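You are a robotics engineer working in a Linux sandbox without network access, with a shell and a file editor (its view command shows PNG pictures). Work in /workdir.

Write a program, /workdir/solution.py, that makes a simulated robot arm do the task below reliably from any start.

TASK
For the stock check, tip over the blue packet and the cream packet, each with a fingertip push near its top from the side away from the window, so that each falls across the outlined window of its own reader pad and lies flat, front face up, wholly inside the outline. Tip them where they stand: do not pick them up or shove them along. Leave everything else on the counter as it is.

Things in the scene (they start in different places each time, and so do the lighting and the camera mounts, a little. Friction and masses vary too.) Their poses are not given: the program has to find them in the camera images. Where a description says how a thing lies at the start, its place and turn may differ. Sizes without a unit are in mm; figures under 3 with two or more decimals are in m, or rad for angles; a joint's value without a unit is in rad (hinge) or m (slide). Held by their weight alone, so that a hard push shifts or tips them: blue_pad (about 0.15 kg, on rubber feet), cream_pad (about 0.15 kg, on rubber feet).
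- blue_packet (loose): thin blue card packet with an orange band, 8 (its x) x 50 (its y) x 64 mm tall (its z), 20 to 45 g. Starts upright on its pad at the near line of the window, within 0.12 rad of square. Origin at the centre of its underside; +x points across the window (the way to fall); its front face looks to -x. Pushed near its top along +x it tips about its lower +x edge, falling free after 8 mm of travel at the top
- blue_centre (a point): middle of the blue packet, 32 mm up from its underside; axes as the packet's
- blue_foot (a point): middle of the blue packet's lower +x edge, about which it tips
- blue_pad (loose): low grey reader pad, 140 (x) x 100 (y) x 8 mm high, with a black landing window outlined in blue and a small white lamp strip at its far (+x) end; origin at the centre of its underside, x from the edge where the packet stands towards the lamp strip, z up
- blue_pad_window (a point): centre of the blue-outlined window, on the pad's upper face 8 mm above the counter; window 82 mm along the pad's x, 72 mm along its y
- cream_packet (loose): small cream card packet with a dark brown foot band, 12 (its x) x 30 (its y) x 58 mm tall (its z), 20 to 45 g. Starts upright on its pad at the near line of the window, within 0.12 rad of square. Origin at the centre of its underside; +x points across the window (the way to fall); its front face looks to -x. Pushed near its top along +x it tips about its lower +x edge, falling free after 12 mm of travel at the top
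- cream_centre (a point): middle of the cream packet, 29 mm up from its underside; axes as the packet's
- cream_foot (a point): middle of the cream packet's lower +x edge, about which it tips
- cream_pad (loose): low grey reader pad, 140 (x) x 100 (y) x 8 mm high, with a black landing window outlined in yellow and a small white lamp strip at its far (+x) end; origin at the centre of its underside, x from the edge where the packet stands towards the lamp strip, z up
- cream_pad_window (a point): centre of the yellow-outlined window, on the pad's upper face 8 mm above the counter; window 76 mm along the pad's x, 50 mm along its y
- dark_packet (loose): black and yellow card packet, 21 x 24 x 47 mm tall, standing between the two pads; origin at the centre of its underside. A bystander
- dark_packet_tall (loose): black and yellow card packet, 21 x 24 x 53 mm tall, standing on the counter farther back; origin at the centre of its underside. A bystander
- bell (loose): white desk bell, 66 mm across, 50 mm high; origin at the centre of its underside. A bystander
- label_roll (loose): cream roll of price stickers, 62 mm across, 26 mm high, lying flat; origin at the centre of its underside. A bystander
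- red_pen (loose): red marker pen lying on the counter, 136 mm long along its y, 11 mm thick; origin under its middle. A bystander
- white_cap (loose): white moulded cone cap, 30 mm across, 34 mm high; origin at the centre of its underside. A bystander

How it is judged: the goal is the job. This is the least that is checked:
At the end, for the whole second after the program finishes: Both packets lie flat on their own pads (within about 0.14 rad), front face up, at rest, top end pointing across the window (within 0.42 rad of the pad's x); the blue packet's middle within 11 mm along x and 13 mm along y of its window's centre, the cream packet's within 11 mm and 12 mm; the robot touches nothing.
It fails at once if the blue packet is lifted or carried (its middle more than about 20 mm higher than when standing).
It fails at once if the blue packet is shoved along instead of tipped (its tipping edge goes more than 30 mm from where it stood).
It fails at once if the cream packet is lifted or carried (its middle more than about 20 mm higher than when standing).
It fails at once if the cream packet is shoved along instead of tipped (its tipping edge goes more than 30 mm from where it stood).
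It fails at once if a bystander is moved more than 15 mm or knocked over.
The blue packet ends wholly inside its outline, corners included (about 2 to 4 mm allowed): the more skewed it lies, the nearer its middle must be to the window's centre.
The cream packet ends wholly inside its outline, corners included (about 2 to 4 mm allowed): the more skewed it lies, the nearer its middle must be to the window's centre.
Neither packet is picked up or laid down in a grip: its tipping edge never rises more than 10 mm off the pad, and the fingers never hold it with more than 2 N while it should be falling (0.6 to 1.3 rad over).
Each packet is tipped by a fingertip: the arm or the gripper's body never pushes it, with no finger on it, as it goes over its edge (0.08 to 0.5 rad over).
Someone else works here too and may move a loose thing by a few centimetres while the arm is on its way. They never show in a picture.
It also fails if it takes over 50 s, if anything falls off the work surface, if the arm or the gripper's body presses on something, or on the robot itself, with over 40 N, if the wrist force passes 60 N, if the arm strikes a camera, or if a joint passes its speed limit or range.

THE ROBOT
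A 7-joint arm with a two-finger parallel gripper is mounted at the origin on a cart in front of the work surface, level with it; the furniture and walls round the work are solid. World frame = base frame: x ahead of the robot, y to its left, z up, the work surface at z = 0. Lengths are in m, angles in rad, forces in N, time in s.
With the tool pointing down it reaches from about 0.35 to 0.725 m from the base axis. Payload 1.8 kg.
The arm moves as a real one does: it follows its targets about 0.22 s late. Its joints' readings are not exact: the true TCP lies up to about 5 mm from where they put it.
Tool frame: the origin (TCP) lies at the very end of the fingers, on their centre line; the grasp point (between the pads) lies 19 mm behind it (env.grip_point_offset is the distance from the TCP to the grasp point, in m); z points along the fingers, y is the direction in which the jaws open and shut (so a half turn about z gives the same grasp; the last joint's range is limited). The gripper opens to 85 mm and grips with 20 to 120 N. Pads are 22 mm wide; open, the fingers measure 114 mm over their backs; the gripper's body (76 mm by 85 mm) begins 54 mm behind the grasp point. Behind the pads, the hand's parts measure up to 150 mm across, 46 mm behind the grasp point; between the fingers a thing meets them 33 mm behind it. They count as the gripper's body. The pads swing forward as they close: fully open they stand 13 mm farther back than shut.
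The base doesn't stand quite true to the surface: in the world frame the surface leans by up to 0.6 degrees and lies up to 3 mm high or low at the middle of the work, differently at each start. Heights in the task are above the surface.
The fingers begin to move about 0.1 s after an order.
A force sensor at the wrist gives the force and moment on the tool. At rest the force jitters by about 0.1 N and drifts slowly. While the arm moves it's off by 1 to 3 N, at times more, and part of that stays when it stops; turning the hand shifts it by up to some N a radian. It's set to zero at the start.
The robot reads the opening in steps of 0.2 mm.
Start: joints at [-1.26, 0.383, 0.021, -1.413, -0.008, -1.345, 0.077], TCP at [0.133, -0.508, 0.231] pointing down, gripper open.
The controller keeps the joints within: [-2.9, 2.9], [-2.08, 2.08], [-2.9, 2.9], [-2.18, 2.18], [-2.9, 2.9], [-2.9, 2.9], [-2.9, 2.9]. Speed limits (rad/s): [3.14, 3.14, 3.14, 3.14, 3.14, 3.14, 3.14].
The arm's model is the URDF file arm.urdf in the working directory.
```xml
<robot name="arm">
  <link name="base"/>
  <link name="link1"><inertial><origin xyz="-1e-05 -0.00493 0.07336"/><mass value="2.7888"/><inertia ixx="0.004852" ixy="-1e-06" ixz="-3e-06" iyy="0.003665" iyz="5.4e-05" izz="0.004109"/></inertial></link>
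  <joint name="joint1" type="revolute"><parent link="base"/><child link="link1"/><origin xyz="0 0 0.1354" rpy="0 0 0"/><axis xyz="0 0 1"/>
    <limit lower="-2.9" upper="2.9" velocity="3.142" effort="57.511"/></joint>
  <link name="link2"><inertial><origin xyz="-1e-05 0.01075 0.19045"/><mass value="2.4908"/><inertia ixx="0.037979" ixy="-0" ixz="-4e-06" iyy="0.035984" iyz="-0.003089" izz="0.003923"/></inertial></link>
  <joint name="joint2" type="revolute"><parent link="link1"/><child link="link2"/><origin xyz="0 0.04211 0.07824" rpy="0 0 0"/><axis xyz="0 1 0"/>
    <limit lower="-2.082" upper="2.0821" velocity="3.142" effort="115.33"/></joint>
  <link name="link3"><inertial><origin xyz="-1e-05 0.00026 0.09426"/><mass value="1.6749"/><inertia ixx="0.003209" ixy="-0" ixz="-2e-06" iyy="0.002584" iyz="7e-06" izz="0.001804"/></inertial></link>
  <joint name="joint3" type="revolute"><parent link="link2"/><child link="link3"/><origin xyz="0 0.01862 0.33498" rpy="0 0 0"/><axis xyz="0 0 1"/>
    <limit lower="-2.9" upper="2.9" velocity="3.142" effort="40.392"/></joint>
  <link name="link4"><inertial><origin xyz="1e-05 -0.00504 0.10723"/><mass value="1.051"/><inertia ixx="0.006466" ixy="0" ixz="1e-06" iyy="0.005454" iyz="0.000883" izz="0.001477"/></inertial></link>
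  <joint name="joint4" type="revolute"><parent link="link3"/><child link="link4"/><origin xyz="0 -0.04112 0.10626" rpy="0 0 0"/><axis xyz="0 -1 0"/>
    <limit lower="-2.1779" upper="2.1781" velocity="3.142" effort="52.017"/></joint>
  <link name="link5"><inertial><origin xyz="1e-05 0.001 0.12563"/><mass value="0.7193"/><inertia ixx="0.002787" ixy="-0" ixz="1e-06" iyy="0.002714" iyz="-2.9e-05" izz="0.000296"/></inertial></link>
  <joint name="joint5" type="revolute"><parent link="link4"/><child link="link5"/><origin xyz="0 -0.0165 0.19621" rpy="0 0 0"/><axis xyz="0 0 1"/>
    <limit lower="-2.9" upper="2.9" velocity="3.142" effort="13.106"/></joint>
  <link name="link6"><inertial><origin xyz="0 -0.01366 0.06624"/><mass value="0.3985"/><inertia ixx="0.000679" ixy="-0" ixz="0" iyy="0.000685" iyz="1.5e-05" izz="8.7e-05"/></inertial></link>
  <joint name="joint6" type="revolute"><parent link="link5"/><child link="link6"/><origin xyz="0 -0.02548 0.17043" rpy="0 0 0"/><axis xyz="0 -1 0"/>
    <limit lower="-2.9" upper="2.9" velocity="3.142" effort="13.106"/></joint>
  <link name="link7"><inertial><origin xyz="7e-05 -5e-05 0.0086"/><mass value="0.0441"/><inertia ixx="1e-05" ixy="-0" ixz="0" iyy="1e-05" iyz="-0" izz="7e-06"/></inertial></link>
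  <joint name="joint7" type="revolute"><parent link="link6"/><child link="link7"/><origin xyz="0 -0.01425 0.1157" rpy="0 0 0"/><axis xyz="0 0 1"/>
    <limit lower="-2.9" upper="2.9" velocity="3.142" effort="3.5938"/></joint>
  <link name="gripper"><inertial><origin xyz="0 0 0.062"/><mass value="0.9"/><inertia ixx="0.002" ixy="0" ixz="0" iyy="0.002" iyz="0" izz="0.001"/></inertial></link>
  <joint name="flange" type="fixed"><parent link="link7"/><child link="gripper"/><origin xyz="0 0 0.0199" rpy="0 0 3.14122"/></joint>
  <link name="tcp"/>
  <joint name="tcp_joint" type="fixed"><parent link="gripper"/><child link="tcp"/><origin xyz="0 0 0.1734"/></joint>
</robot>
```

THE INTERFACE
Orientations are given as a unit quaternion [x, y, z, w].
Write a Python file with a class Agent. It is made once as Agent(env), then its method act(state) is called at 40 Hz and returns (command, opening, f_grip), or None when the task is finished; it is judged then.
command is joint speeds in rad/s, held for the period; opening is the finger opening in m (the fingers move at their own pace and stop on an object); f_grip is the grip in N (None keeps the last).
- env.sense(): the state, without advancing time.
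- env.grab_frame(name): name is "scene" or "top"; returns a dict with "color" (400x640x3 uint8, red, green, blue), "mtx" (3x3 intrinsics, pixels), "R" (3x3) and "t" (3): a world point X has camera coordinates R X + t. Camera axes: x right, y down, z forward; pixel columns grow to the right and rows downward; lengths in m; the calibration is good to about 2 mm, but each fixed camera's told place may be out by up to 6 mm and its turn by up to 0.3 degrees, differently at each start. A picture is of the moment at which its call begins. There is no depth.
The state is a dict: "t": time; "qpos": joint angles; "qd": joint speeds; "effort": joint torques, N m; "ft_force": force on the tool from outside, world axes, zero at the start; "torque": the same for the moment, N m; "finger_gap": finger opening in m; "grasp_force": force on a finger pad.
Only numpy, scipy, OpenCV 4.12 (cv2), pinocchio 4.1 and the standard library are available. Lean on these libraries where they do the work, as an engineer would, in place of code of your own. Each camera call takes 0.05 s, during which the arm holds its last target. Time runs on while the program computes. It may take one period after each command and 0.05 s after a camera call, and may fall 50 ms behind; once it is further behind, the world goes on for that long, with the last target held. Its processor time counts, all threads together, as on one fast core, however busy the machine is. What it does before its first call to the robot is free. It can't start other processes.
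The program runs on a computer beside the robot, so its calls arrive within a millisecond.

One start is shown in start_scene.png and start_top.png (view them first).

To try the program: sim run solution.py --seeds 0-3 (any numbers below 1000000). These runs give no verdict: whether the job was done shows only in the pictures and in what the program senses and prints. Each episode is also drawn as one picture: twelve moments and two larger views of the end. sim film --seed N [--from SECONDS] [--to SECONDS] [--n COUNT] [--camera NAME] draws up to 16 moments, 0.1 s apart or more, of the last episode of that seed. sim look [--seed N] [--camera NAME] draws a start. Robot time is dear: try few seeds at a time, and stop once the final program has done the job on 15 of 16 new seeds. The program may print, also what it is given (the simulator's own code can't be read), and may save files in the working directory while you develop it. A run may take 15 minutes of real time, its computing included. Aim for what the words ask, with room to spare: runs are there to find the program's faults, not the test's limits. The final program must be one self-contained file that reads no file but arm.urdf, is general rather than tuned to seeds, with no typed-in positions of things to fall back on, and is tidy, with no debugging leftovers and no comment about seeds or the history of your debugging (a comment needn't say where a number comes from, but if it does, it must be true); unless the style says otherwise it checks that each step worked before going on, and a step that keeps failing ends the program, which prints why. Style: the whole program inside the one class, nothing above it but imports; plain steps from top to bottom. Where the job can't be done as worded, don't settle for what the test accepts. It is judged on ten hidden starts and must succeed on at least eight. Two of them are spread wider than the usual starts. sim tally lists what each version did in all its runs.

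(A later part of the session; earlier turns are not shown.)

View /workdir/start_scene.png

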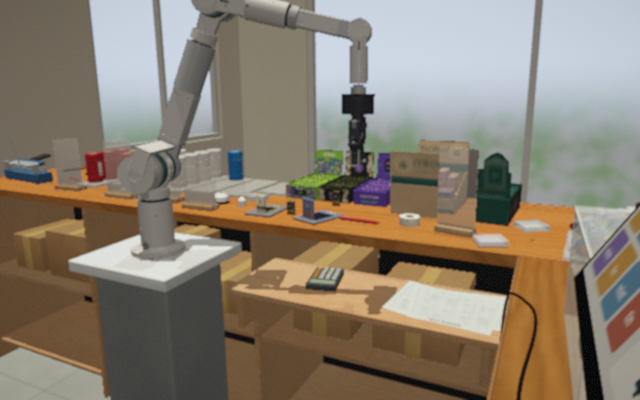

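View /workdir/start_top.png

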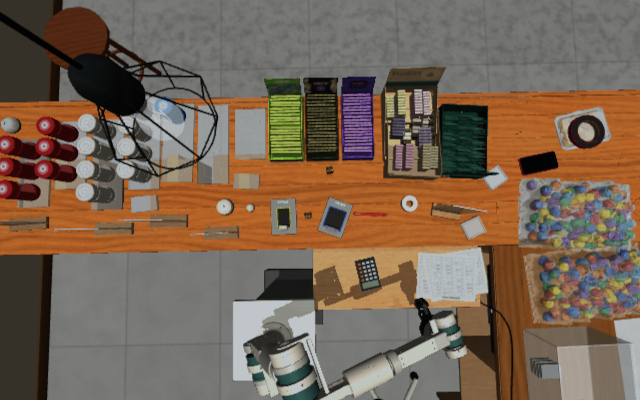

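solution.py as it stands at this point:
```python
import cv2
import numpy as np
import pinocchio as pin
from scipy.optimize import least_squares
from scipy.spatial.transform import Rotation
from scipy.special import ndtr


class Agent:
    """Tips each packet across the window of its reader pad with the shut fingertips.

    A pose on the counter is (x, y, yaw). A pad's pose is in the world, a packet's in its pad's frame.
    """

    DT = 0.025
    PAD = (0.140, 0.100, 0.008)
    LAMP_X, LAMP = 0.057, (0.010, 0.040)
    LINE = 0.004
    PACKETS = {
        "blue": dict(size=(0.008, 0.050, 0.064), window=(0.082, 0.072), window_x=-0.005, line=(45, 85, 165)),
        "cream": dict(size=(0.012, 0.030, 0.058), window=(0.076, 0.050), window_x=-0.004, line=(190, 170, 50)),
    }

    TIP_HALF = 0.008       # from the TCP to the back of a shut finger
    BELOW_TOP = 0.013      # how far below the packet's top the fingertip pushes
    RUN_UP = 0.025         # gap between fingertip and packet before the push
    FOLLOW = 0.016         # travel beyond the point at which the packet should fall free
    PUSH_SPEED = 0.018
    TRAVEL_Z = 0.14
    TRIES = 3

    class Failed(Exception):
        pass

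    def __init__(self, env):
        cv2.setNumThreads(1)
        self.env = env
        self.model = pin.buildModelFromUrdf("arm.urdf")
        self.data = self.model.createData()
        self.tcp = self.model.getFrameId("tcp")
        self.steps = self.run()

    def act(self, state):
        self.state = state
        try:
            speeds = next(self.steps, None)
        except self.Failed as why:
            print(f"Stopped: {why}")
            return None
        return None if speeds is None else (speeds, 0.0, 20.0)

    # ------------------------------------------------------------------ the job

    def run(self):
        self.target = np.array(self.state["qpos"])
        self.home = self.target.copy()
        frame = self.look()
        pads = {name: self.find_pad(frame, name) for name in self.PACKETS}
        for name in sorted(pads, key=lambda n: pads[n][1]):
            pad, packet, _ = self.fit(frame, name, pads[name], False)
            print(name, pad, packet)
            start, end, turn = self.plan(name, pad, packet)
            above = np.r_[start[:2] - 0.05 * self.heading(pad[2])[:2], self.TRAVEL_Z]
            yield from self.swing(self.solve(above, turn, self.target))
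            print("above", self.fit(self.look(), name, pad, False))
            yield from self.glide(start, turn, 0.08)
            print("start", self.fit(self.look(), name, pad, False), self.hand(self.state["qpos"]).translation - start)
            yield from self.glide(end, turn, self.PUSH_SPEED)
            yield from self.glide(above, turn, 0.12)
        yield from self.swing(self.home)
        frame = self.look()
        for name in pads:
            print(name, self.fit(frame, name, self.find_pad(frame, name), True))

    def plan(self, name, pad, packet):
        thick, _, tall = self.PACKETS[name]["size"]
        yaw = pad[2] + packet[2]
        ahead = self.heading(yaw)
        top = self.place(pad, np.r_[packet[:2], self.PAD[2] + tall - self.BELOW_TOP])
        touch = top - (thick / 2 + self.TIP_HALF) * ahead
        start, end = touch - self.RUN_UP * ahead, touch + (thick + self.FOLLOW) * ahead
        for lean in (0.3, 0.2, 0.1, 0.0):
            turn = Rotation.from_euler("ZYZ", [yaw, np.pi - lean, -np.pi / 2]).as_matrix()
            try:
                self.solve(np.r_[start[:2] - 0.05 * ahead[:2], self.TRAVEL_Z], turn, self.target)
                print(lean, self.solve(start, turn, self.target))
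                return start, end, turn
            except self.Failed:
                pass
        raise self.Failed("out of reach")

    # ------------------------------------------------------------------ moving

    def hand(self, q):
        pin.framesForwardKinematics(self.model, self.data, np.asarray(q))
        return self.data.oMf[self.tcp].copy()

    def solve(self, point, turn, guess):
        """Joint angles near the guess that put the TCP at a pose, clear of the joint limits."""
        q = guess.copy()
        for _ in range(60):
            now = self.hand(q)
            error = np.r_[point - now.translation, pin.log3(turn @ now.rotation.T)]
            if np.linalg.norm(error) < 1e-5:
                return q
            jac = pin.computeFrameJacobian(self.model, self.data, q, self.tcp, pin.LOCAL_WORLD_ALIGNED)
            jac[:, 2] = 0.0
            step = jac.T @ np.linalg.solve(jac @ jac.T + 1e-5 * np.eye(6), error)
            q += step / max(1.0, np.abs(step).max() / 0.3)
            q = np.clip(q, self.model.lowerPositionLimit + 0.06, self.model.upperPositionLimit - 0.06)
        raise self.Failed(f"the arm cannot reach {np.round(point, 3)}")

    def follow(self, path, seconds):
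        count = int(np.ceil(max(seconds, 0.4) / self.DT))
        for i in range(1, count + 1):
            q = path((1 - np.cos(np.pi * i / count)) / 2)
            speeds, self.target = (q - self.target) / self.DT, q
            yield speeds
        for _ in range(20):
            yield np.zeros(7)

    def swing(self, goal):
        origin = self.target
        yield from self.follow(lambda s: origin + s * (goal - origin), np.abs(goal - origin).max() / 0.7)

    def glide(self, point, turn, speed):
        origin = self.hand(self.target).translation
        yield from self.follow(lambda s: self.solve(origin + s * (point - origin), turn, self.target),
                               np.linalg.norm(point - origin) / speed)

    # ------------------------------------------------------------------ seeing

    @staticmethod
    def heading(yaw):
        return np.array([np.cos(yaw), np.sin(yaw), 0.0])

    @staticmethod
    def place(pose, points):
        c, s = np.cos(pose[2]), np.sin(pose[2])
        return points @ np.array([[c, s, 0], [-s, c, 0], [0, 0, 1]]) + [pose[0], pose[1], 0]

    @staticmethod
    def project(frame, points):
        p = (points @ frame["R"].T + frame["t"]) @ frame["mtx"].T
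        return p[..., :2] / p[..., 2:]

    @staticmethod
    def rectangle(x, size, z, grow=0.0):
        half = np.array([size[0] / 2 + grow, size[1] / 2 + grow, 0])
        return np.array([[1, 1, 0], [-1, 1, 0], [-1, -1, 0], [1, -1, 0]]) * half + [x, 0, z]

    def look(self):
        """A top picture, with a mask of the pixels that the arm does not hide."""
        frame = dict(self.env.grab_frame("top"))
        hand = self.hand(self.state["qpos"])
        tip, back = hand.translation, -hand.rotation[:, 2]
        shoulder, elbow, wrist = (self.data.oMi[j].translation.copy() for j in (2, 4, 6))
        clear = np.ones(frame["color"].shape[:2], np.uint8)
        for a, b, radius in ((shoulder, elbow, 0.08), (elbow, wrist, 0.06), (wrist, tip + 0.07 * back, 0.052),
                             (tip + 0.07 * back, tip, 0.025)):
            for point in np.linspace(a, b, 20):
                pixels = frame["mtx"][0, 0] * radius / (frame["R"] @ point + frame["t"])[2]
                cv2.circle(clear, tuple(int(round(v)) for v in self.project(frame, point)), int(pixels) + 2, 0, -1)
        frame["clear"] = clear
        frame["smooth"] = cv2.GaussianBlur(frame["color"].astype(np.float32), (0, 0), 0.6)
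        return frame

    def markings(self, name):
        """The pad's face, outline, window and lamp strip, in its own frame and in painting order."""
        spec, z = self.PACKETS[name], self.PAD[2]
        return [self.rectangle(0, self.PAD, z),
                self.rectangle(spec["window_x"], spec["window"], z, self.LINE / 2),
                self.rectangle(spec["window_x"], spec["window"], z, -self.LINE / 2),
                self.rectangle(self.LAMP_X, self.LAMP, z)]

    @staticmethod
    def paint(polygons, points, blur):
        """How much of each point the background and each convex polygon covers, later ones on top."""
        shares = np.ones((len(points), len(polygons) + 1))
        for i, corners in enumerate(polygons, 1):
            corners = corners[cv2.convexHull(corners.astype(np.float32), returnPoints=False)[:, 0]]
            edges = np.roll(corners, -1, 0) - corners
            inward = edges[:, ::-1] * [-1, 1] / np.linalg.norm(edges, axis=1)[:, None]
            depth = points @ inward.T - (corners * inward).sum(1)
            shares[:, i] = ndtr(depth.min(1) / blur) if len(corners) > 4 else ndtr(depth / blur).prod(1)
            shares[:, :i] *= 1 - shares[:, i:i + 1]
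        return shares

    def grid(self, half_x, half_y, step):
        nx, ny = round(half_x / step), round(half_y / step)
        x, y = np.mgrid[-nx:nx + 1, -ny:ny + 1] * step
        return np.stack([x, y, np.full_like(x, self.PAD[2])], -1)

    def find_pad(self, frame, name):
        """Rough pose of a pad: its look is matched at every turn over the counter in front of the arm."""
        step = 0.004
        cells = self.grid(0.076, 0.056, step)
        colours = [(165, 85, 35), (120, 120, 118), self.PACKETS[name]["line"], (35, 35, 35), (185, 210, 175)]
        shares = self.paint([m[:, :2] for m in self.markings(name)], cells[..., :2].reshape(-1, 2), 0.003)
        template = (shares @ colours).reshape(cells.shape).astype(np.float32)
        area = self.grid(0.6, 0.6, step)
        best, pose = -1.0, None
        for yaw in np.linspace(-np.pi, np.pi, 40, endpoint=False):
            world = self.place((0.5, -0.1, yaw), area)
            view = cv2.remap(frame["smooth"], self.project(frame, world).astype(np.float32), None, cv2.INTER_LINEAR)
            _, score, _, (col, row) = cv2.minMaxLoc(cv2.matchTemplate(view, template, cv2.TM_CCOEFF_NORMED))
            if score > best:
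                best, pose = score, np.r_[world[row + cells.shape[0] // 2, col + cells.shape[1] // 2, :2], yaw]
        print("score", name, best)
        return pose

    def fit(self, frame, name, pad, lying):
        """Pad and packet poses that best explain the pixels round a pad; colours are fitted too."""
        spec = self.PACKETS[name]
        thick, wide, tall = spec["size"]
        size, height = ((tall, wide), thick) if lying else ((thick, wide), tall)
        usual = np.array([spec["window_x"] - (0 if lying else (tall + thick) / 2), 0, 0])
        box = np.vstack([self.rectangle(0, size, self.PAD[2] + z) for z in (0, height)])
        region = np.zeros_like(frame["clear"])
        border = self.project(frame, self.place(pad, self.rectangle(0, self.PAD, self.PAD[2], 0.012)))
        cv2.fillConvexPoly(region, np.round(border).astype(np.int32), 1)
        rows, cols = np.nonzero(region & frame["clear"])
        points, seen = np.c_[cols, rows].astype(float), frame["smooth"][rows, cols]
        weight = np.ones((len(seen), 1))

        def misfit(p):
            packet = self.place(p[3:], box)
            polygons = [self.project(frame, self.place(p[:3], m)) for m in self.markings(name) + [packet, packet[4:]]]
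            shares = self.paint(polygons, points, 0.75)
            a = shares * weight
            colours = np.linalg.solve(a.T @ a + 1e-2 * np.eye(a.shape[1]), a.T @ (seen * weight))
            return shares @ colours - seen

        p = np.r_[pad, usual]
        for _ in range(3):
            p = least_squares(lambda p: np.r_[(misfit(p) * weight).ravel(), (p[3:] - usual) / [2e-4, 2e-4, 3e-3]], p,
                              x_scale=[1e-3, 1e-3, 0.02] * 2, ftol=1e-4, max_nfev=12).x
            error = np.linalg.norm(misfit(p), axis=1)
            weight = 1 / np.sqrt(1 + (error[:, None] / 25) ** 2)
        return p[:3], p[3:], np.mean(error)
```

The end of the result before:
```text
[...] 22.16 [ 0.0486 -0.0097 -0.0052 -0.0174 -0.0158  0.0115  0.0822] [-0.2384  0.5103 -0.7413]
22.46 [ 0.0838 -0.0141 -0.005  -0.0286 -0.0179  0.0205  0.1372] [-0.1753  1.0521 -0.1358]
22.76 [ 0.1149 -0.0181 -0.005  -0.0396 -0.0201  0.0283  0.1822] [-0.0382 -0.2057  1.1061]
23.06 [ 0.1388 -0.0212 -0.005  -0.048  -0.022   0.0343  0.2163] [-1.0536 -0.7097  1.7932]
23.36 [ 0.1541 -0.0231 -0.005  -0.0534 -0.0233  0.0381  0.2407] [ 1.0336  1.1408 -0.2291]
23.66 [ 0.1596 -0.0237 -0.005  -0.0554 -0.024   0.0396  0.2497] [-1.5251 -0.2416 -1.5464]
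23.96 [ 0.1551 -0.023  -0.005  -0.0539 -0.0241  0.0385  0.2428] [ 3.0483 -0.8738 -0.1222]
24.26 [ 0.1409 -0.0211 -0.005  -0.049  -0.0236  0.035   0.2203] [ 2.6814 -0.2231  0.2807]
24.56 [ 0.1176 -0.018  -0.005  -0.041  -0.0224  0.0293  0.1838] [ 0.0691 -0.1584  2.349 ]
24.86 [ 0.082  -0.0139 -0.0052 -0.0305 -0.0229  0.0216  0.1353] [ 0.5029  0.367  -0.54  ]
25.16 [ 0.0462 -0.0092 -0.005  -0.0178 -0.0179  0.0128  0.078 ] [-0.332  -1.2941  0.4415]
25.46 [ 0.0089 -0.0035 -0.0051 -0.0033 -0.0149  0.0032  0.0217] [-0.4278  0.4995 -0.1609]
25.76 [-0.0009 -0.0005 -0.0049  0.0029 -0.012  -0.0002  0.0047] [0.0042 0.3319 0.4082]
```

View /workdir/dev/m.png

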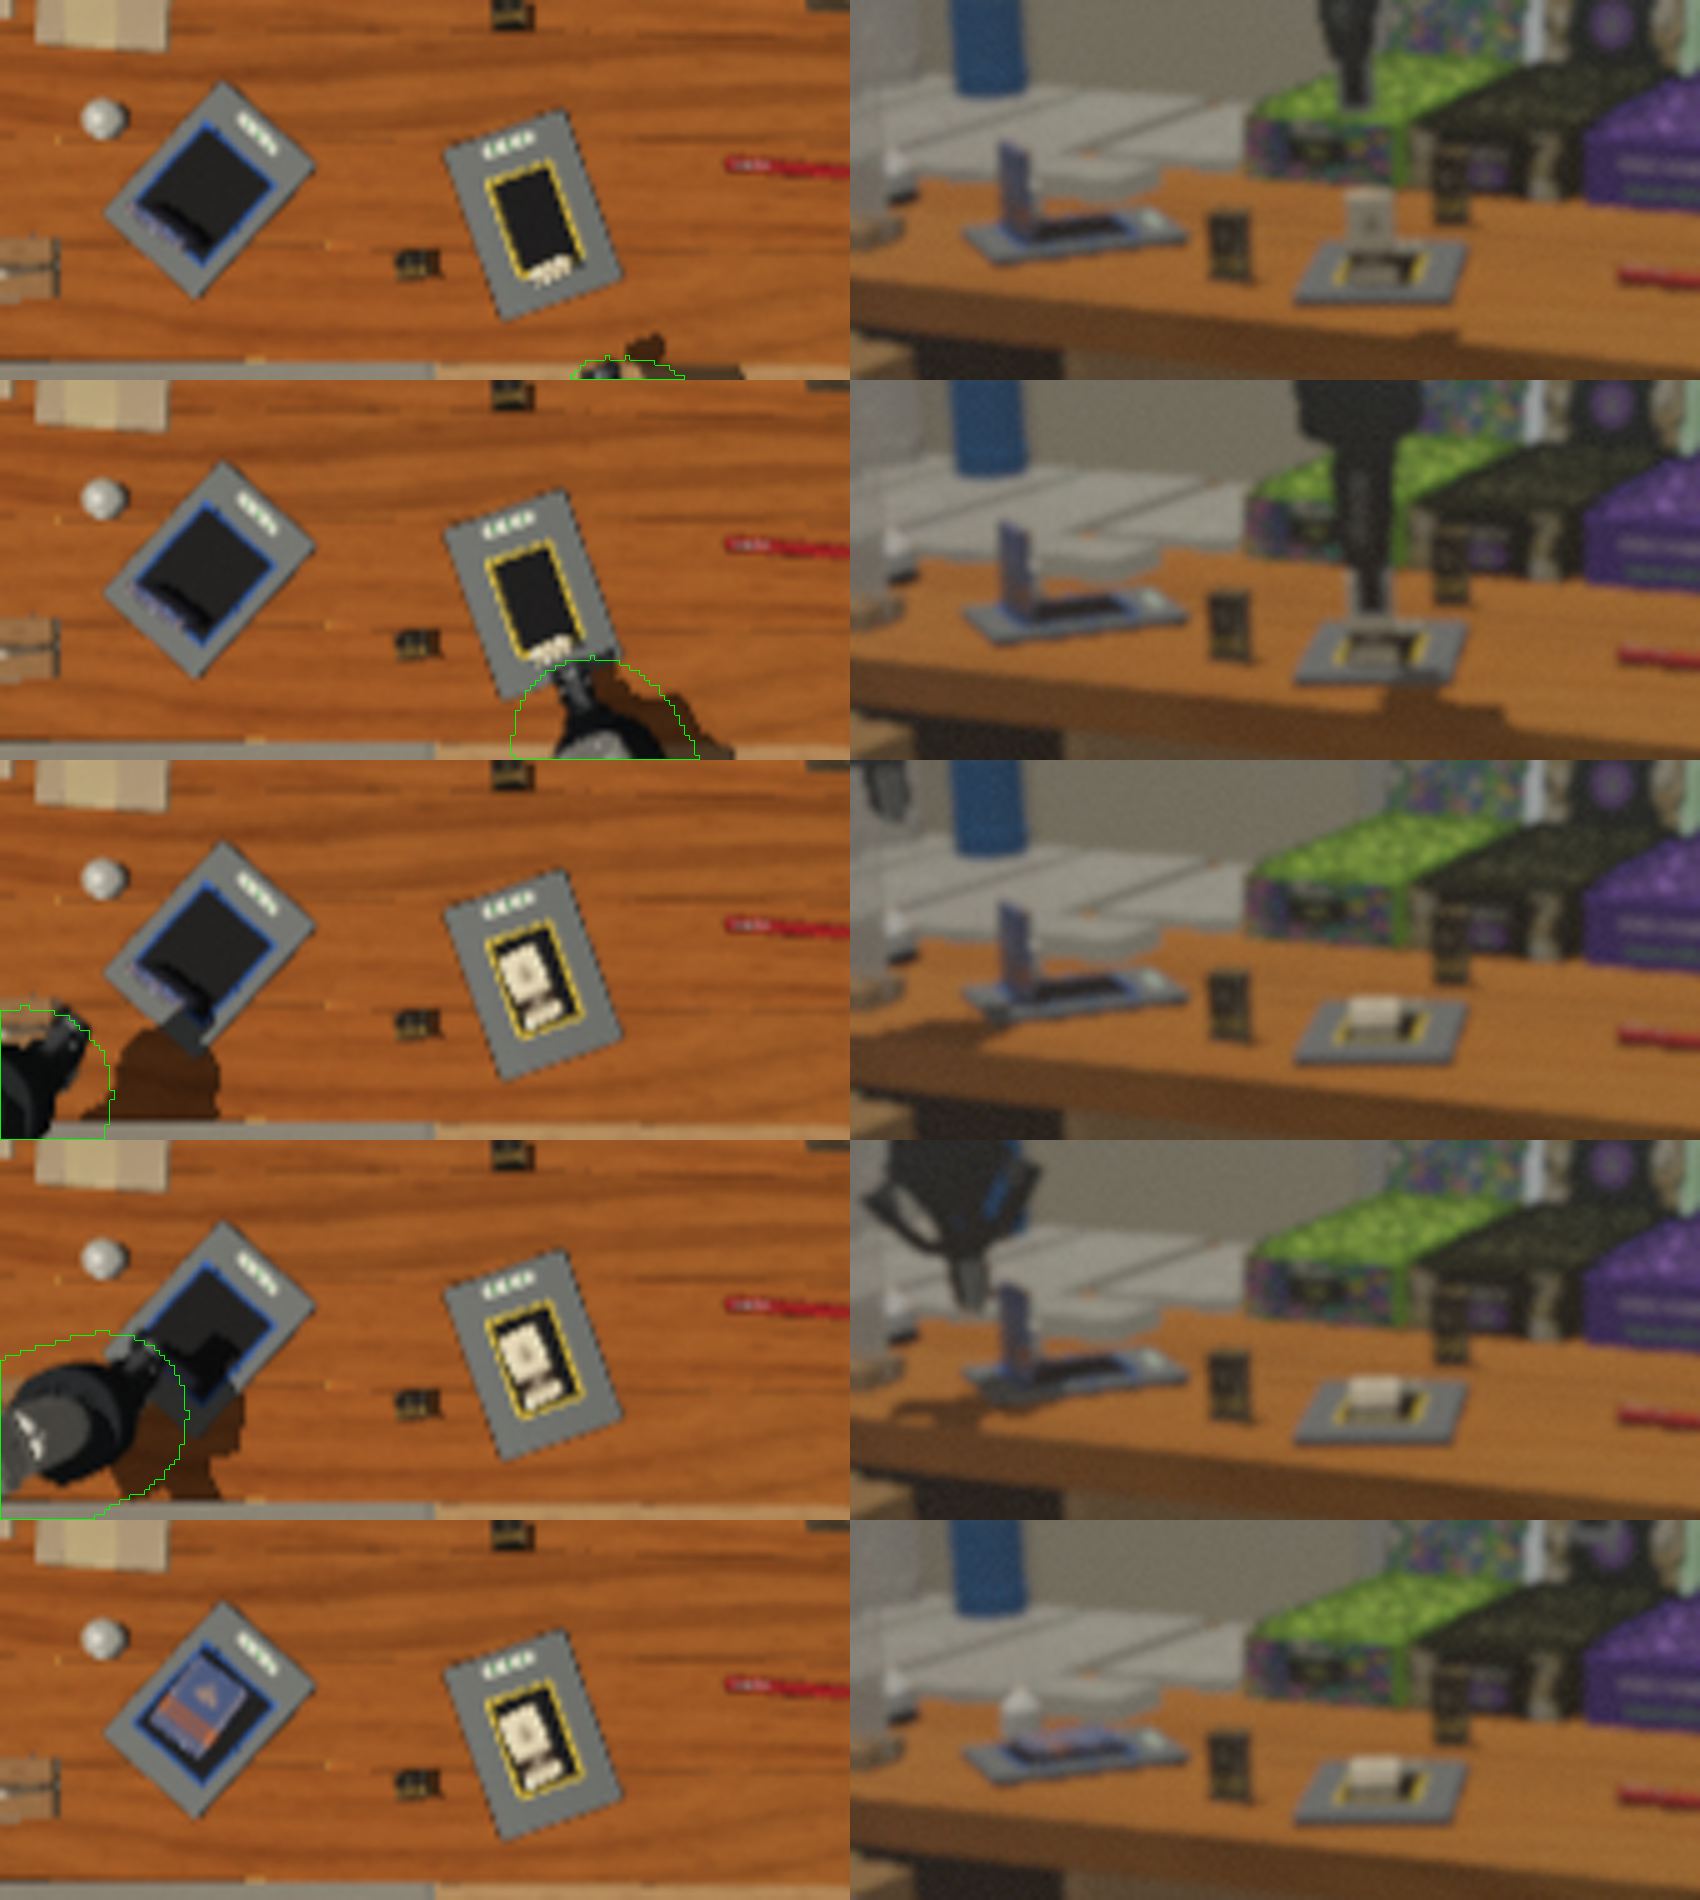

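```bash
cd /workdir; cat > dev/t2.py <<'E'
import sys,pickle,time,numpy as np,cv2
sys.path.insert(0,'.')
from solution import Agent
np.set_printoptions(precision=2,suppress=True,linewidth=200)
class Env:
    def grab_frame(s,n): return s.f
e=Env();a=Agent(e);a.state={'qpos':np.array([-1.26, 0.383, 0.021, -1.413, -0.008, -1.345, 0.077])}
out=[]
def colours(f,n,pad,pk,lying):
    t,w,h=a.PACKETS[n]['size'];size,H=((h,w),t) if lying else ((t,w),h)
    box=a.place(pk,np.vstack([a.rectangle(0,size,.008+z) for z in(0,H)]))
    reg=np.zeros((400,640),'u1');cv2.fillConvexPoly(reg,np.round(a.project(f,a.place(pad,a.rectangle(0,a.PAD,.008,.012)))).astype('i4'),1)
    r,c=np.nonzero(reg);sh=a.paint([a.project(f,a.place(pad,m)) for m in a.markings(n)+[box,box[4:]]],np.c_[c,r],.75)
    C=np.linalg.lstsq(sh,f['smooth'][r,c],rcond=None)[0]
    print(n,lying,C[1],C[3],*((C-C[3])/(C[1]-C[3]))[[0,2,4,5,6]])
for k in range(4):
    e.f=pickle.load(open(f'data/start_{k:02d}.pkl','rb'))['top'][0];f=a.look()
    for n in a.PACKETS:
        pad,pk,_=a.fit(f,n,a.find_pad(f,n),False);colours(f,n,pad,pk,False)
for key in('run_80120','run_51576'):
    rec=pickle.load(open(f'data/{key}.pkl','rb'))['rec']
    for n in a.PACKETS:
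        e.f=rec[0]['top'];p=a.find_pad(a.look(),n)
        e.f=rec[-1]['top'];f=a.look();pad,pk,_=a.fit(f,n,p,True);print(pk*1e3);colours(f,n,pad,pk,True)
        g=a.grid(.05,.045,.0002)[::-1,::-1].copy();g[...,2]+=a.PACKETS[n]['size'][0]
        im=cv2.remap(f['color'],a.project(f,a.place(pad,a.place(pk,g))).astype('f4'),None,cv2.INTER_CUBIC)
        print(im[50:451:20,200:250].mean(1).astype(int).T)
        for x in range(0,501,50):cv2.line(im,(0,x),(20,x),(255,255,255))
        out.append(im[...,::-1])
cv2.imwrite('dev/m.png',np.hstack(out))
E
OMP_NUM_THREADS=1 python3 dev/t2.py | grep -v score
```

View /workdir/dev/m.png

```text
blue False [102.99 101.51  94.5 ] [21.56 21.73 21.6 ] [1.61 0.73 0.13] [0.37 0.79 1.65] [1.79 2.   1.65] [ 0.12 -0.04 -0.24] [1.02 1.04 1.45]
cream False [105.9  104.27  96.91] [25.7  25.31 23.19] [1.6  0.72 0.11] [2.03 1.99 0.51] [1.83 2.02 1.66] [-0.21 -0.27 -0.08] [2.27 2.11 1.68]
blue False [153.08 148.14 148.47] [63.14 61.48 61.55] [ 0.98  0.25 -0.32] [0.19 0.53 1.14] [1.51 1.71 1.42] [-0.23 -0.26 -0.3 ] [0.08 0.12 0.37]
cream False [155.39 150.6  150.92] [63.17 60.91 60.15] [ 0.93  0.22 -0.31] [1.55 1.34 0.25] [1.49 1.66 1.38] [0.48 0.46 0.35] [1.58 1.49 1.17]
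blue False [114.05 116.07 111.99] [32.78 31.89 31.26] [1.45 0.6  0.03] [0.35 0.73 1.51] [2.05 2.08 1.86] [-0.09 -0.06  0.05] [1.08 1.04 1.36]
cream False [110.69 112.4  108.13] [31.6  30.43 29.72] [1.53 0.65 0.06] [2.24 1.81 0.43] [2.04 2.1  1.87] [0.66 0.6  0.49] [2.23 2.01 1.71]
blue False [118.59 117.14 110.49] [31.21 30.58 30.27] [1.38 0.59 0.02] [0.36 0.67 1.41] [1.86 2.05 1.88] [1.1  1.03 1.23] [0.84 0.91 1.26]
cream False [108.85 106.56  99.92] [23.96 23.33 22.25] [1.57 0.75 0.16] [1.91 1.61 0.39] [1.93 2.1  1.91] [0.69 0.68 0.69] [2.16 2.03 1.72]
[-3.2   6.25 82.29]
blue True [113.22 115.31 111.35] [32.29 31.26 30.93] [1.45 0.6  0.03] [0.35 0.74 1.54] [2.06 2.08 1.87] [0.1  0.26 0.51] [0.91 0.79 1.04]
[[ 59  32  57  79  81  97 121 147 141 100  78  90 131 135 137 121 103  98  56  34  41]
 [ 82  37  65  93  93 100 113 126 124 102  91  90  92  92  92  93 103 101  62  33  59]
 [120  51  88 130 126 126 123 119 122 125 128 117  86  83  81 100 124 127  80  33  92]]
[-7.79  5.35 72.33]
cream True [110.35 112.06 107.77] [30.52 29.17 28.11] [1.51 0.65 0.07] [2.3  1.86 0.47] [2.02 2.08 1.85] [1.37 1.24 0.79] [2.   1.78 1.5 ]
[[130  31  52 182 230 221 204 188 183 203 224 207 150 127 147 193 215 173 135 161 114]
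 [112  30  50 170 218 208 190 174 168 188 211 194 135 112 131 177 201 159 116 145 114]
 [ 48  28  45 142 185 175 158 143 137 157 178 162 110  90 106 147 168 131  51  84 108]]
[-7.89  2.67 45.02]
blue True [103.95 102.44  95.47] [19.62 19.8  21.3 ] [1.57 0.72 0.12] [0.4  0.8  1.63] [1.73 1.94 1.61] [0.14 0.3  0.48] [0.99 0.88 1.11]
[[ 22  22  54  76  78  91 116 144 137  96  76  89 126 133 133 117 103  93  45  27  72]
 [ 36  22  61  88  89  94 107 120 116  97  88  86  85  86  86  89 100  93  49  47  89]
 [ 61  20  78 116 115 114 111 109 110 113 116 105  79  72  74  90 112 109  64  80 119]]
[-3.01  0.33 31.17]
cream True [107.61 105.96  98.25] [28.21 26.57 17.21] [1.57 0.69 0.17] [1.97 1.92 0.57] [1.79 1.96 1.56] [0.49 0.53 0.54] [1.98 1.83 1.45]
[[137 155  77 144 213 213 203 187 179 194 214 206 160 119 138 188 210 170  35  75 137]
 [134 151  75 140 207 204 188 169 160 178 203 192 141 101 119 169 194 159  34  74 134]
 [ 92  58  36 112 166 162 147 130 122 138 162 152 109  77  90 131 155 129  33  25  60]]
```

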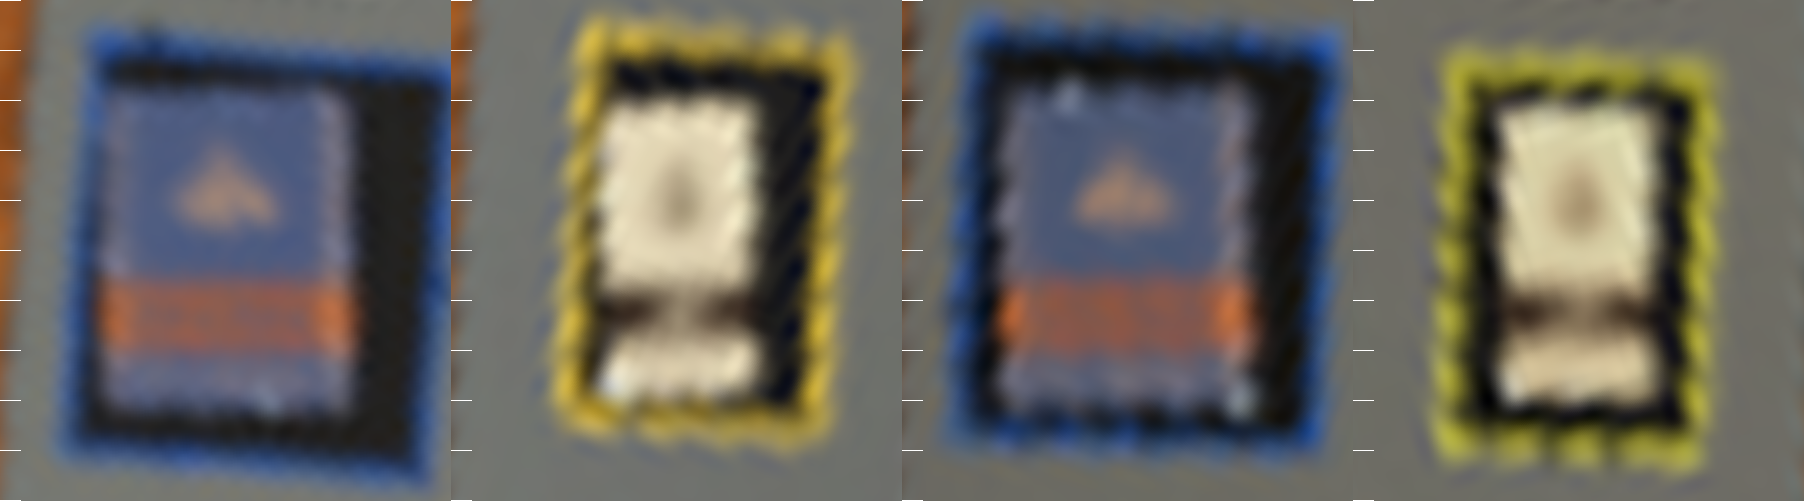

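```bash
cd /workdir; cat > solution.py <<'E'
from types import SimpleNamespace

import cv2
import numpy as np
import pinocchio as pin
from scipy.optimize import least_squares
from scipy.spatial.transform import Rotation
from scipy.special import ndtr


class Agent:
    """Tips each packet across the window of its reader pad with the shut fingertips.

    Pads and packets are found by fitting a painted model of them to the top camera's picture.
    A pose is (x, y, yaw): a pad's in the world, a packet's (its middle) in its pad's frame.
    """

    # Shapes in m; colours are RGB in middling light. A patch is (x of its middle, length, width).
    PAD, PAD_HEIGHT, LAMP, LINE = (0.0, 0.140, 0.100), 0.008, (0.057, 0.010, 0.040), 0.004
    WOOD, GREY, BLACK, WHITE = (155, 82, 35), (112, 112, 108), (31, 30, 29), (185, 198, 171)
    PACKETS = {
        "blue": SimpleNamespace(
            thick=0.008, wide=0.050, tall=0.064, window=(-0.005, 0.082, 0.072), band=(-0.013, 0.015, 0.050),
            line_rgb=(60, 91, 151), side_rgb=(50, 52, 66), face_rgb=(98, 100, 128), band_rgb=(140, 90, 80)),
        "cream": SimpleNamespace(
            thick=0.012, wide=0.030, tall=0.058, window=(-0.004, 0.076, 0.050), band=(-0.0125, 0.009, 0.030),
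            line_rgb=(197, 182, 65), side_rgb=(80, 78, 65), face_rgb=(208, 196, 162), band_rgb=(110, 90, 72)),
    }
    MAX_MISFIT = 14.0      # mean colour error up to which a fit counts as the pad
    MIN_VISIBLE = 0.2      # share of a pad that must be in view to place it

    TIP_HALF = 0.008       # from the TCP to the back of a shut finger
    BELOW_TOP = 0.012      # how far below the packet's top the fingertip pushes
    RUN_UP = 0.025         # gap between fingertip and packet before the push
    FOLLOW = 0.016         # travel beyond the point at which the packet should fall free
    HOVER_BACK, HOVER_Z = 0.05, 0.14
    PUSH_SPEED, GLIDE_SPEED, SWING_SPEED = 0.018, 0.10, 0.8
    DT = 0.025
    TRIES = 4
    LAST_TRY_AT = 40.0     # s; a try begun later would overrun the time allowed

    class Failed(Exception):
        """A step could not be done; the message says why."""

    def __init__(self, env):
        cv2.setNumThreads(1)
        self.env = env
        self.model = pin.buildModelFromUrdf("arm.urdf")
        self.data = self.model.createData()
        self.tcp = self.model.getFrameId("tcp")
        self.state = self.target = self.home = None
        self.steps = self.run()

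    def act(self, state):
        self.state = state
        try:
            speeds = next(self.steps, None)
        except self.Failed as why:
            print(f"Stopped: {why}.")
            return None
        return None if speeds is None else (speeds, 0.0, 20.0)

    # ---------------------------------------------------------------- the job

    def run(self):
        """The whole job, as a stream of joint speeds."""
        self.target = self.home = np.array(self.state["qpos"])

        # 1. Find both pads while the arm is still out of the picture's way.
        frame = self.look()
        found = {name: self.find(frame, name) for name in self.PACKETS}
        for name, seen in found.items():
            if seen is None:
                raise self.Failed(f"the {name} pad is nowhere to be seen")

        # 2. Tip the packets, the one nearer the hand first.
        hand = self.hand(self.target).translation
        for name in sorted(found, key=lambda n: np.linalg.norm(found[n].pad[:2] - hand[:2])):
            found[name] = yield from self.tip(name, found[name])

        # 3. Clear the view and check how they lie.
        yield from self.swing(self.home)
        for name, seen in found.items():
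            seen = yield from self.find_again(name, seen)
            self.check_landing(name, seen)
        print("Done: both packets lie inside their outlines.")

    def tip(self, name, seen):
        """Push one packet until it is seen lying down; gives that sighting."""
        misses = 0
        for _ in range(self.TRIES):
            if self.state["t"] > self.LAST_TRY_AT:
                raise self.Failed(f"no time is left to tip the {name} packet")
            push = self.plan_push(name, seen, misses)

            # Come in from above and behind, making sure on the way that nobody has moved the pad.
            yield from self.swing(push.hover_joints)
            if self.still_there(name, seen):
                yield from self.glide(push.start, push.turn, self.GLIDE_SPEED)
                yield from self.trim()
                if self.still_there(name, seen):
                    yield from self.glide(push.end, push.turn, self.PUSH_SPEED)
                    misses += 1
                yield from self.glide(push.hover, push.turn, self.GLIDE_SPEED)

            seen = yield from self.find_again(name, seen)
            if seen.lying:
                return seen
            print(f"The {name} packet still stands; aiming again.")
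        raise self.Failed(f"the {name} packet still stands after {self.TRIES} tries")

    def plan_push(self, name, seen, misses):
        """A level stroke along the packet's own x; after each miss it runs lower and farther."""
        spec = self.PACKETS[name]
        yaw = seen.pad[2] + seen.packet[2]
        ahead = np.array([np.cos(yaw), np.sin(yaw), 0.0])
        height = self.PAD_HEIGHT + spec.tall - self.BELOW_TOP - 0.005 * min(misses, 2)
        touch = self.place(seen.pad, np.r_[seen.packet[:2], height]) - (spec.thick / 2 + self.TIP_HALF) * ahead
        start = touch - self.RUN_UP * ahead
        end = touch + (spec.thick + self.FOLLOW + 0.008 * misses) * ahead
        hover = np.r_[(start - self.HOVER_BACK * ahead)[:2], self.HOVER_Z]

        # The hand leans back as far as the arm allows, so that the tip leads and the pad stays in view.
        for lean in (0.3, 0.2, 0.1, 0.0, -0.1):
            options = []
            for roll in (-np.pi / 2, np.pi / 2):
                turn = Rotation.from_euler("ZYZ", [yaw, np.pi - lean, roll]).as_matrix()
                guess = self.home.copy()
                guess[0] = np.arctan2(hover[1], hover[0])
                guess[6] = (guess[0] - yaw - roll + np.pi) % (2 * np.pi) - np.pi
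                joints = [self.solve(point, turn, guess, margin=0.08) for point in (hover, start, end)]
                if all(q is not None for q in joints):
                    options.append(SimpleNamespace(hover=hover, start=start, end=end, turn=turn,
                                                   hover_joints=joints[0]))
            if options:
                return min(options, key=lambda push: abs(push.hover_joints[6] - self.target[6]))
        raise self.Failed(f"the {name} packet is out of reach")

    def check_landing(self, name, seen):
        spec = self.PACKETS[name]
        if not seen.lying:
            raise self.Failed(f"the {name} packet is not lying on its pad")
        corners = self.place(seen.packet, self.corners((0, spec.tall, spec.wide), 0))[:, :2]
        room = (np.array(spec.window[1:]) / 2 - np.abs(corners - [spec.window[0], 0])).min()
        print(f"The {name} packet lies {1000 * room:.1f} mm inside the middle of its outline.")
        if room < -self.LINE / 2:
            raise self.Failed(f"the {name} packet lies over its outline, and it may not be shoved back")

    # ---------------------------------------------------------------- moving

    def hand(self, q):
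        pin.framesForwardKinematics(self.model, self.data, np.asarray(q))
        return self.data.oMf[self.tcp].copy()

    def solve(self, point, turn, guess, margin):
        """Joint angles near the guess that put the TCP at a pose, a margin inside the limits; or None."""
        q = guess.copy()
        for _ in range(50):
            now = self.hand(q)
            error = np.r_[point - now.translation, pin.log3(turn @ now.rotation.T)]
            if np.linalg.norm(error) < 1e-5:
                return q
            jac = pin.computeFrameJacobian(self.model, self.data, q, self.tcp, pin.LOCAL_WORLD_ALIGNED)
            jac[:, 2] = 0.0  # the spare joint stays put, which keeps the elbow up
            step = jac.T @ np.linalg.solve(jac @ jac.T + 1e-5 * np.eye(6), error)
            q += step / max(1.0, np.abs(step).max() / 0.3)
            q = np.clip(q, self.model.lowerPositionLimit + margin, self.model.upperPositionLimit - margin)
        return None

    def follow(self, path, seconds):
        """Ease along a joint path (a function of 0..1), then let the arm catch up."""
        count = int(np.ceil(max(seconds, 0.8) / self.DT))
        for i in range(1, count + 1):
            q = path((1 - np.cos(np.pi * i / count)) / 2)
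            if q is None:
                raise self.Failed("the hand's path leaves the arm's reach")
            speeds, self.target = (q - self.target) / self.DT, q
            yield speeds
        yield from self.wait(0.5)
        if np.abs(self.state["qpos"] - self.target).max() > 0.08:
            raise self.Failed("the arm is held back from its target")

    def wait(self, seconds):
        for _ in range(round(seconds / self.DT)):
            yield np.zeros(7)

    def swing(self, goal):
        """Move in joint space, high over the counter."""
        origin = self.target
        yield from self.follow(lambda s: origin + s * (goal - origin), np.abs(goal - origin).max() / self.SWING_SPEED)

    def glide(self, point, turn, speed):
        """Move the TCP in a straight line."""
        origin = self.hand(self.target).translation
        yield from self.follow(lambda s: self.solve(origin + s * (point - origin), turn, self.target, margin=0.03),
                               np.linalg.norm(point - origin) / speed)

    def trim(self):
        """Take out what is left between the joints' targets and their readings."""
        error = self.target - self.state["qpos"]
        for _ in range(4):
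            yield error / (4 * self.DT)
        yield from self.wait(0.3)

    # ---------------------------------------------------------------- seeing

    def look(self):
        """A top picture, with a mask of the pixels that the arm does not hide."""
        frame = dict(self.env.grab_frame("top"))
        frame["smooth"] = cv2.GaussianBlur(frame["color"].astype(np.float32), (0, 0), 0.6)
        frame["clear"] = np.ones(frame["color"].shape[:2], np.uint8)
        hand = self.hand(self.state["qpos"])
        tip, palm = hand.translation, hand.act(np.array([0, 0, -0.07]))
        shoulder, elbow, wrist = (self.data.oMi[joint].translation for joint in (2, 4, 6))
        for a, b, radius in ((shoulder, elbow, 0.08), (elbow, wrist, 0.06), (wrist, palm, 0.05), (palm, tip, 0.02)):
            for point in np.linspace(a, b, 20):
                pixels = frame["mtx"][0, 0] * radius / (frame["R"] @ point + frame["t"])[2]
                centre = np.round(self.project(frame, point)).astype(int).tolist()
                cv2.circle(frame["clear"], centre, int(pixels) + 2, 0, -1)
        return frame

    def still_there(self, name, seen):
        """Whether the pad is where it was; a pad that the arm hides is taken to be."""
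        now = self.fit(self.look(), name, seen.pad, lying=False)
        if now is None:
            return True
        return now.misfit < self.MAX_MISFIT and np.all(np.abs(now.pad - seen.pad) < [0.004, 0.004, 0.06])

    def find_again(self, name, seen):
        """Look for a pad round its last place; failing that, clear the view and look everywhere."""
        now = self.find(self.look(), name, seen.pad)
        if now is None:
            yield from self.swing(self.home)
            now = self.find(self.look(), name)
        if now is None:
            raise self.Failed(f"the {name} pad is no longer to be seen")
        return now

    def find(self, frame, name, near=None):
        """The best sighting of a pad with its packet standing or lying, or None."""
        fits = [self.fit(frame, name, self.search(frame, name, lying, near), lying) for lying in (False, True)]
        return min((f for f in fits if f and f.misfit < self.MAX_MISFIT), key=lambda f: f.misfit, default=None)

    def search(self, frame, name, lying, near):
        """Rough pose of a pad by template matching: round a pose, or at any turn in front of the arm."""
        if near is None:
            centre, span, yaws = (0.5, 0.0), 0.55, np.linspace(-np.pi, np.pi, 32, endpoint=False)
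        else:
            centre, span, yaws = near[:2], 0.16, near[2] + np.linspace(-0.6, 0.6, 9)
        cells, area = self.grid(0.075, 0.055), self.grid(span, span)
        shapes, colours = self.layers(name, self.usual_pose(name, lying), lying)
        shares = self.paint([shape[:, :2] for shape in shapes], cells[..., :2].reshape(-1, 2), 0.003)
        template = (shares @ np.vstack([self.WOOD, colours])).reshape(cells.shape).astype(np.float32)
        matches = []
        for yaw in yaws:
            world = self.place((*centre, yaw), area)
            view = cv2.remap(frame["smooth"], self.project(frame, world).astype(np.float32), None, cv2.INTER_LINEAR)
            _, score, _, (col, row) = cv2.minMaxLoc(cv2.matchTemplate(view, template, cv2.TM_CCOEFF_NORMED))
            matches.append((score, *world[row + cells.shape[0] // 2, col + cells.shape[1] // 2, :2], yaw))
        return np.array(max(matches)[1:])

    def fit(self, frame, name, pad, lying):
        """Refine the pad's and the packet's poses on the pixels round a pad; None if too few are in view."""
        region = np.zeros_like(frame["clear"])
        border = self.project(frame, self.place(pad, self.corners(self.PAD, self.PAD_HEIGHT, 0.012)))
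        cv2.fillConvexPoly(region, np.round(border).astype(np.int32), 1)
        rows, cols = np.nonzero(region & frame["clear"])
        if len(rows) <= self.MIN_VISIBLE * region.sum():
            return None
        points, seen = np.c_[cols, rows].astype(float), frame["smooth"][rows, cols].astype(float)
        usual = self.usual_pose(name, lying)
        slack = np.array([4e-4, 4e-4, 8e-3] if lying else [5e-5, 7e-5, 2e-3])

        def compare(poses, weight):
            """Model and picture differences, with the light's gain and glare and the counter's colour fitted."""
            shapes, colours = self.layers(name, poses[3:], lying)
            shares = self.paint([self.project(frame, self.place(poses[:3], s)) for s in shapes], points, 0.75)
            painted, model = shares[:, 1:] @ colours, np.empty_like(seen)
            for c in range(3):
                terms = np.c_[painted[:, c], 1 - shares[:, 0], shares[:, 0]]
                weighted = terms.T * weight ** 2
                model[:, c] = terms @ np.linalg.solve(weighted @ terms + 1e-6 * np.eye(3), weighted @ seen[:, c])
            shade = np.clip((seen * model).sum(1) / ((model ** 2).sum(1) + 1), 0.4, 1.0)[:, None]
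            return seen - model, seen - model * (0.25 + 0.75 * shade)

        poses, weight = np.r_[pad, usual], np.ones(len(seen))
        for _ in range(3):
            poses = least_squares(lambda p: np.r_[(compare(p, weight)[1].T * weight).ravel(), (p[3:] - usual) / slack],
                                  poses, x_scale=[1e-3, 1e-3, 0.02] * 2, ftol=1e-3, max_nfev=10).x
            plain, shaded = (np.linalg.norm(d, axis=1) for d in compare(poses, weight))
            weight = 1 / np.hypot(1, plain / 30)
        return SimpleNamespace(pad=poses[:3], packet=poses[3:], lying=lying, misfit=shaded.mean())

    def usual_pose(self, name, lying):
        """Where on its pad a packet belongs: lying in the window's middle, or standing where it would fall from."""
        spec = self.PACKETS[name]
        return np.array([spec.window[0] - (0 if lying else (spec.tall + spec.thick) / 2), 0, 0])

    def layers(self, name, packet, lying):
        """The convex shapes of a pad and its packet, in the pad's frame and in painting order, and their colours."""
        spec, z = self.PACKETS[name], self.PAD_HEIGHT
        length, top = (spec.tall, z + spec.thick) if lying else (spec.thick, z + spec.tall)
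        under, over = (self.place(packet, self.corners((0, length, spec.wide), h)) for h in (z, top))
        layers = [(self.corners(self.PAD, z), self.GREY),
                  (self.corners(self.LAMP, z), self.WHITE),
                  (self.corners(spec.window, z, self.LINE / 2), spec.line_rgb),
                  (self.corners(spec.window, z, -self.LINE / 2), self.BLACK),
                  (np.vstack([under, over]), spec.side_rgb),
                  (over, spec.face_rgb)]
        if lying:
            layers.append((self.place(packet, self.corners(spec.band, top)), spec.band_rgb))
        return [shape for shape, _ in layers], np.array([rgb for _, rgb in layers], float)

    @staticmethod
    def paint(shapes, points, blur):
        """How much of each point the background and each convex shape covers, later shapes on top."""
        shares = np.ones((len(points), len(shapes) + 1))
        for i, shape in enumerate(shapes, 1):
            hull = shape[cv2.convexHull(shape.astype(np.float32), returnPoints=False)[:, 0]]
            edges = np.roll(hull, -1, 0) - hull
            inward = edges[:, ::-1] * [-1, 1] / np.linalg.norm(edges, axis=1)[:, None]
            depth = points @ inward.T - (hull * inward).sum(1)
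            shares[:, i] = ndtr(depth.min(1) / blur)
            shares[:, :i] *= 1 - shares[:, i:i + 1]
        return shares

    # ---------------------------------------------------------------- geometry

    def grid(self, half_x, half_y, step=0.005):
        nx, ny = round(half_x / step), round(half_y / step)
        x, y = np.mgrid[-nx:nx + 1, -ny:ny + 1] * step
        return np.stack([x, y, np.full_like(x, self.PAD_HEIGHT)], -1)

    @staticmethod
    def corners(patch, z, grow=0.0):
        x, length, width = patch
        signs = np.array([[1, 1, 0], [-1, 1, 0], [-1, -1, 0], [1, -1, 0]])
        return signs * [length / 2 + grow, width / 2 + grow, 0] + [x, 0, z]

    @staticmethod
    def place(pose, points):
        c, s = np.cos(pose[2]), np.sin(pose[2])
        return points @ np.array([[c, s, 0], [-s, c, 0], [0, 0, 1]]) + [pose[0], pose[1], 0]

    @staticmethod
    def project(frame, points):
        p = (points @ frame["R"].T + frame["t"]) @ frame["mtx"].T
        return p[..., :2] / p[..., 2:]
E
cat > dev/t3.py <<'E'
import sys,pickle,time,numpy as np,cv2,glob
sys.path.insert(0,'.')
from solution import Agent
np.set_printoptions(precision=1,suppress=True,linewidth=200)
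class Env:
    def grab_frame(s,n): return s.f
e=Env();a=Agent(e);H=np.array([-1.26, 0.383, 0.021, -1.413, -0.008, -1.345, 0.077]);a.state={'qpos':H};a.home=a.target=H
def S(f): return 'None' if f is None else f'{"L" if f.lying else "S"} {f.pad*1e3} {f.packet*1e3} {f.misfit:.1f}'
if __name__=='__main__':
  for k in range(4):
    e.f=pickle.load(open(f'data/start_{k:02d}.pkl','rb'))['top'][0];f=a.look()
    for n in a.PACKETS:
        t=time.time();r=a.find(f,n);t=time.time()-t
        o='cream' if n=='blue' else 'blue'
        print(k,n,S(r),'%.2f'%t,'| lying %.1f other %.1f %.1f flip %.1f shift %.1f'%(a.fit(f,n,r.pad,True).misfit,a.fit(f,o,r.pad,False).misfit,a.fit(f,o,r.pad,True).misfit,a.fit(f,n,r.pad+[0,0,np.pi],False).misfit,a.fit(f,n,r.pad+[.03,0,0],False).misfit),a.plan_push(n,r,0).hover_joints)
  for key in('run_80120','run_51576'):
    rec=pickle.load(open(f'data/{key}.pkl','rb'))['rec']
    for n in a.PACKETS:
        p=None
        for r in rec:
            e.f=r['top'];a.state={'qpos':r['q']};f=a.look();s=a.find(f,n,p);p=s.pad if s else p
            print(key,n,S(s),'|',S(a.fit(f,n,p,not s.lying)))
E
OMP_NUM_THREADS=1 python3 dev/t3.py
```

```text
0 blue S [529.6 -59.  286.6] [-43.2   1.6  29.7] 5.7 1.41 | lying 12.7 other 16.0 23.8 flip 11.1 shift 5.5 [-0.3  0.1  0.  -2.1  0.2 -0.7  0.8]
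0 cream S [ 547.6 -307.1 -357.6] [-37.9  -1.   24.2] 6.6 1.27 | lying 12.2 other 18.5 18.4 flip 12.2 shift 6.0 [-0.5  0.2  0.  -1.9  0.1 -0.7  1.3]
1 blue S [ 454.9 -346.1  123.5] [-43.1   0.2   0. ] 8.0 1.33 | lying 15.5 other 18.3 27.3 flip 13.4 shift 8.2 [-0.9  0.3  0.  -1.8  0.3 -0.9  0.3]
1 cream S [ 526.8 -128.4 -508.9] [-41.3   1.2 -19.3] 9.0 1.34 | lying 14.1 other 19.3 17.8 flip 12.7 shift 40.8 [-0.   0.1  0.  -2.1 -0.1 -0.8 -0.9]
2 blue S [ 482.2   20.4 -727.3] [-40.1   0.6  27.7] 5.8 1.19 | lying 14.4 other 16.3 24.8 flip 12.9 shift 39.8 [ 0.4  0.2  0.  -2.  -0.1 -0.9 -0.4]
2 cream S [ 463.1 -229.2  339.9] [-42.2   2.1  39.2] 5.5 1.23 | lying 11.4 other 20.1 19.5 flip 12.0 shift 5.6 [-0.8  0.2  0.  -1.9  0.3 -0.9  0.2]
3 blue S [ 567.7  -90.7 -612.2] [-42.    0.8 -28.9] 7.6 1.02 | lying 14.4 other 18.6 22.5 flip 13.4 shift 41.5 [ 0.2  0.2  0.  -2.  -0.3 -0.7 -0.5]
3 cream S [ 461.9 -394.9 -669.2] [-39.   -0.9  58.7] 5.8 1.28 | lying 14.2 other 19.4 19.6 flip 13.0 shift 5.6 [-0.7  0.2  0.  -2.   0.  -0.7  1.5]
run_80120 blue S [ 482.2   20.4 -727.5] [-40.2   0.6  28. ] 5.8 | L [ 482.2   20.5 -728.2] [-5.9  0.4 18.1] 14.3
run_80120 blue S [ 482.2   20.4 -727.5] [-40.2   0.6  28.3] 5.8 | L [ 482.2   20.5 -728.2] [-5.8  0.3 18.6] 14.3
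run_80120 blue S [ 482.2   20.4 -727.5] [-40.2   0.6  28.7] 5.9 | L [ 482.2   20.5 -728.2] [-5.8  0.4 17.5] 14.3
run_80120 blue S [ 482.2   20.4 -726.8] [-40.5  -0.3   6.2] 8.5 | L [ 482.2   20.4 -727.3] [   3.2    6.7 -355.1] 17.2
run_80120 blue S [ 482.1   20.5 -728.7] [-42.    0.5 -33. ] 10.0 | L [ 481.9   20.7 -727.3] [  -4.8   24.9 -121.1] 19.1
run_80120 blue L [ 482.1   20.5 -727.6] [-3.6  6.4 97.6] 6.9 | S [ 482.1   20.1 -730.5] [-42.2  -0.3   4.3] 15.4
run_80120 cream S [ 463.1 -229.2  339.8] [-42.2   2.1  39.5] 5.5 | L [ 463.2 -229.1  339. ] [-23.5  11.6 320.2] 11.5
run_80120 cream S [ 463.1 -229.2  339.9] [-42.2   2.1  39.1] 5.4 | L [ 463.2 -229.1  339.2] [-24.4  14.3 386.9] 11.1
run_80120 cream S [ 463.1 -229.2  339.5] [-42.1   2.1  39.2] 5.7 | L [ 463.1 -229.2  338.7] [-23.2  10.5 287. ] 12.6
run_80120 cream L [ 463.2 -229.1  339.1] [-7.7  5.2 75.1] 6.5 | S [ 463.4 -229.1  338.7] [-37.    0.8  -8.2] 20.5
run_80120 cream L [ 463.2 -229.1  339.2] [-7.7  5.2 74.8] 6.5 | S [ 463.4 -229.1  339. ] [-37.    0.8  -8. ] 20.5
run_80120 cream L [ 463.2 -229.1  339.2] [-7.7  5.2 75.1] 6.5 | S [ 463.4 -229.1  339. ] [-37.    0.8  -8.1] 20.5
run_51576 blue S [529.6 -59.  286.6] [-43.2   1.6  29.5] 5.7 | L [529.6 -59.  287.3] [-24.9  10.9 180.8] 12.8
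run_51576 blue S [529.6 -59.  286.6] [-43.2   1.6  28.8] 5.7 | L [529.6 -59.  287.3] [-25.9  12.  273.6] 12.5
run_51576 blue S [529.6 -59.  286.6] [-43.2   1.6  28.8] 5.7 | L [529.6 -59.  287.3] [-25.1  10.8 185.4] 12.7
run_51576 blue S [529.6 -59.  286.5] [-43.2   1.6  28.1] 5.6 | L [529.6 -59.  287.2] [-26.   12.  272.2] 12.4
run_51576 blue S [529.5 -59.  286.1] [-42.8   1.5  18.7] 5.3 | L [529.5 -59.  286.5] [-67.2   4.8  87. ] 5.4
run_51576 blue L [529.7 -59.  285.9] [-8.1  2.8 47.2] 6.8 | S [529.9 -59.3 286. ] [-36.    0.1  17.3] 15.1
run_51576 cream S [ 547.6 -307.1 -357.5] [-37.9  -1.   23.3] 6.6 | L [ 547.7 -307.1 -358.3] [ -15.2  -12.8 -341.5] 12.5
run_51576 cream S [ 547.6 -307.1 -357.5] [-37.9  -1.   24.8] 6.5 | L [ 547.7 -307.1 -358.4] [ -16.1  -14.4 -423.5] 12.2
run_51576 cream S [ 547.5 -307.1 -356. ] [-37.9  -1.6  18.8] 5.9 | L [ 547.5 -307.1 -358.2] [ -19.8  -18.8 -624.4] 11.5
run_51576 cream L [ 547.7 -307.1 -357.6] [-3.   0.3 35.8] 6.6 | S [ 547.7 -307.1 -358. ] [-38.3  -0.   -0.7] 18.2
run_51576 cream L [ 547.7 -307.1 -357.5] [-3.   0.3 36.2] 6.6 | S [ 547.7 -307.1 -358. ] [-38.3  -0.   -0.7] 18.2
run_51576 cream L [ 547.7 -307.1 -357.6] [-3.   0.4 29.3] 6.6 | S [ 547.7 -307.1 -358. ] [-38.3  -0.   -0.9] 18.3
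```

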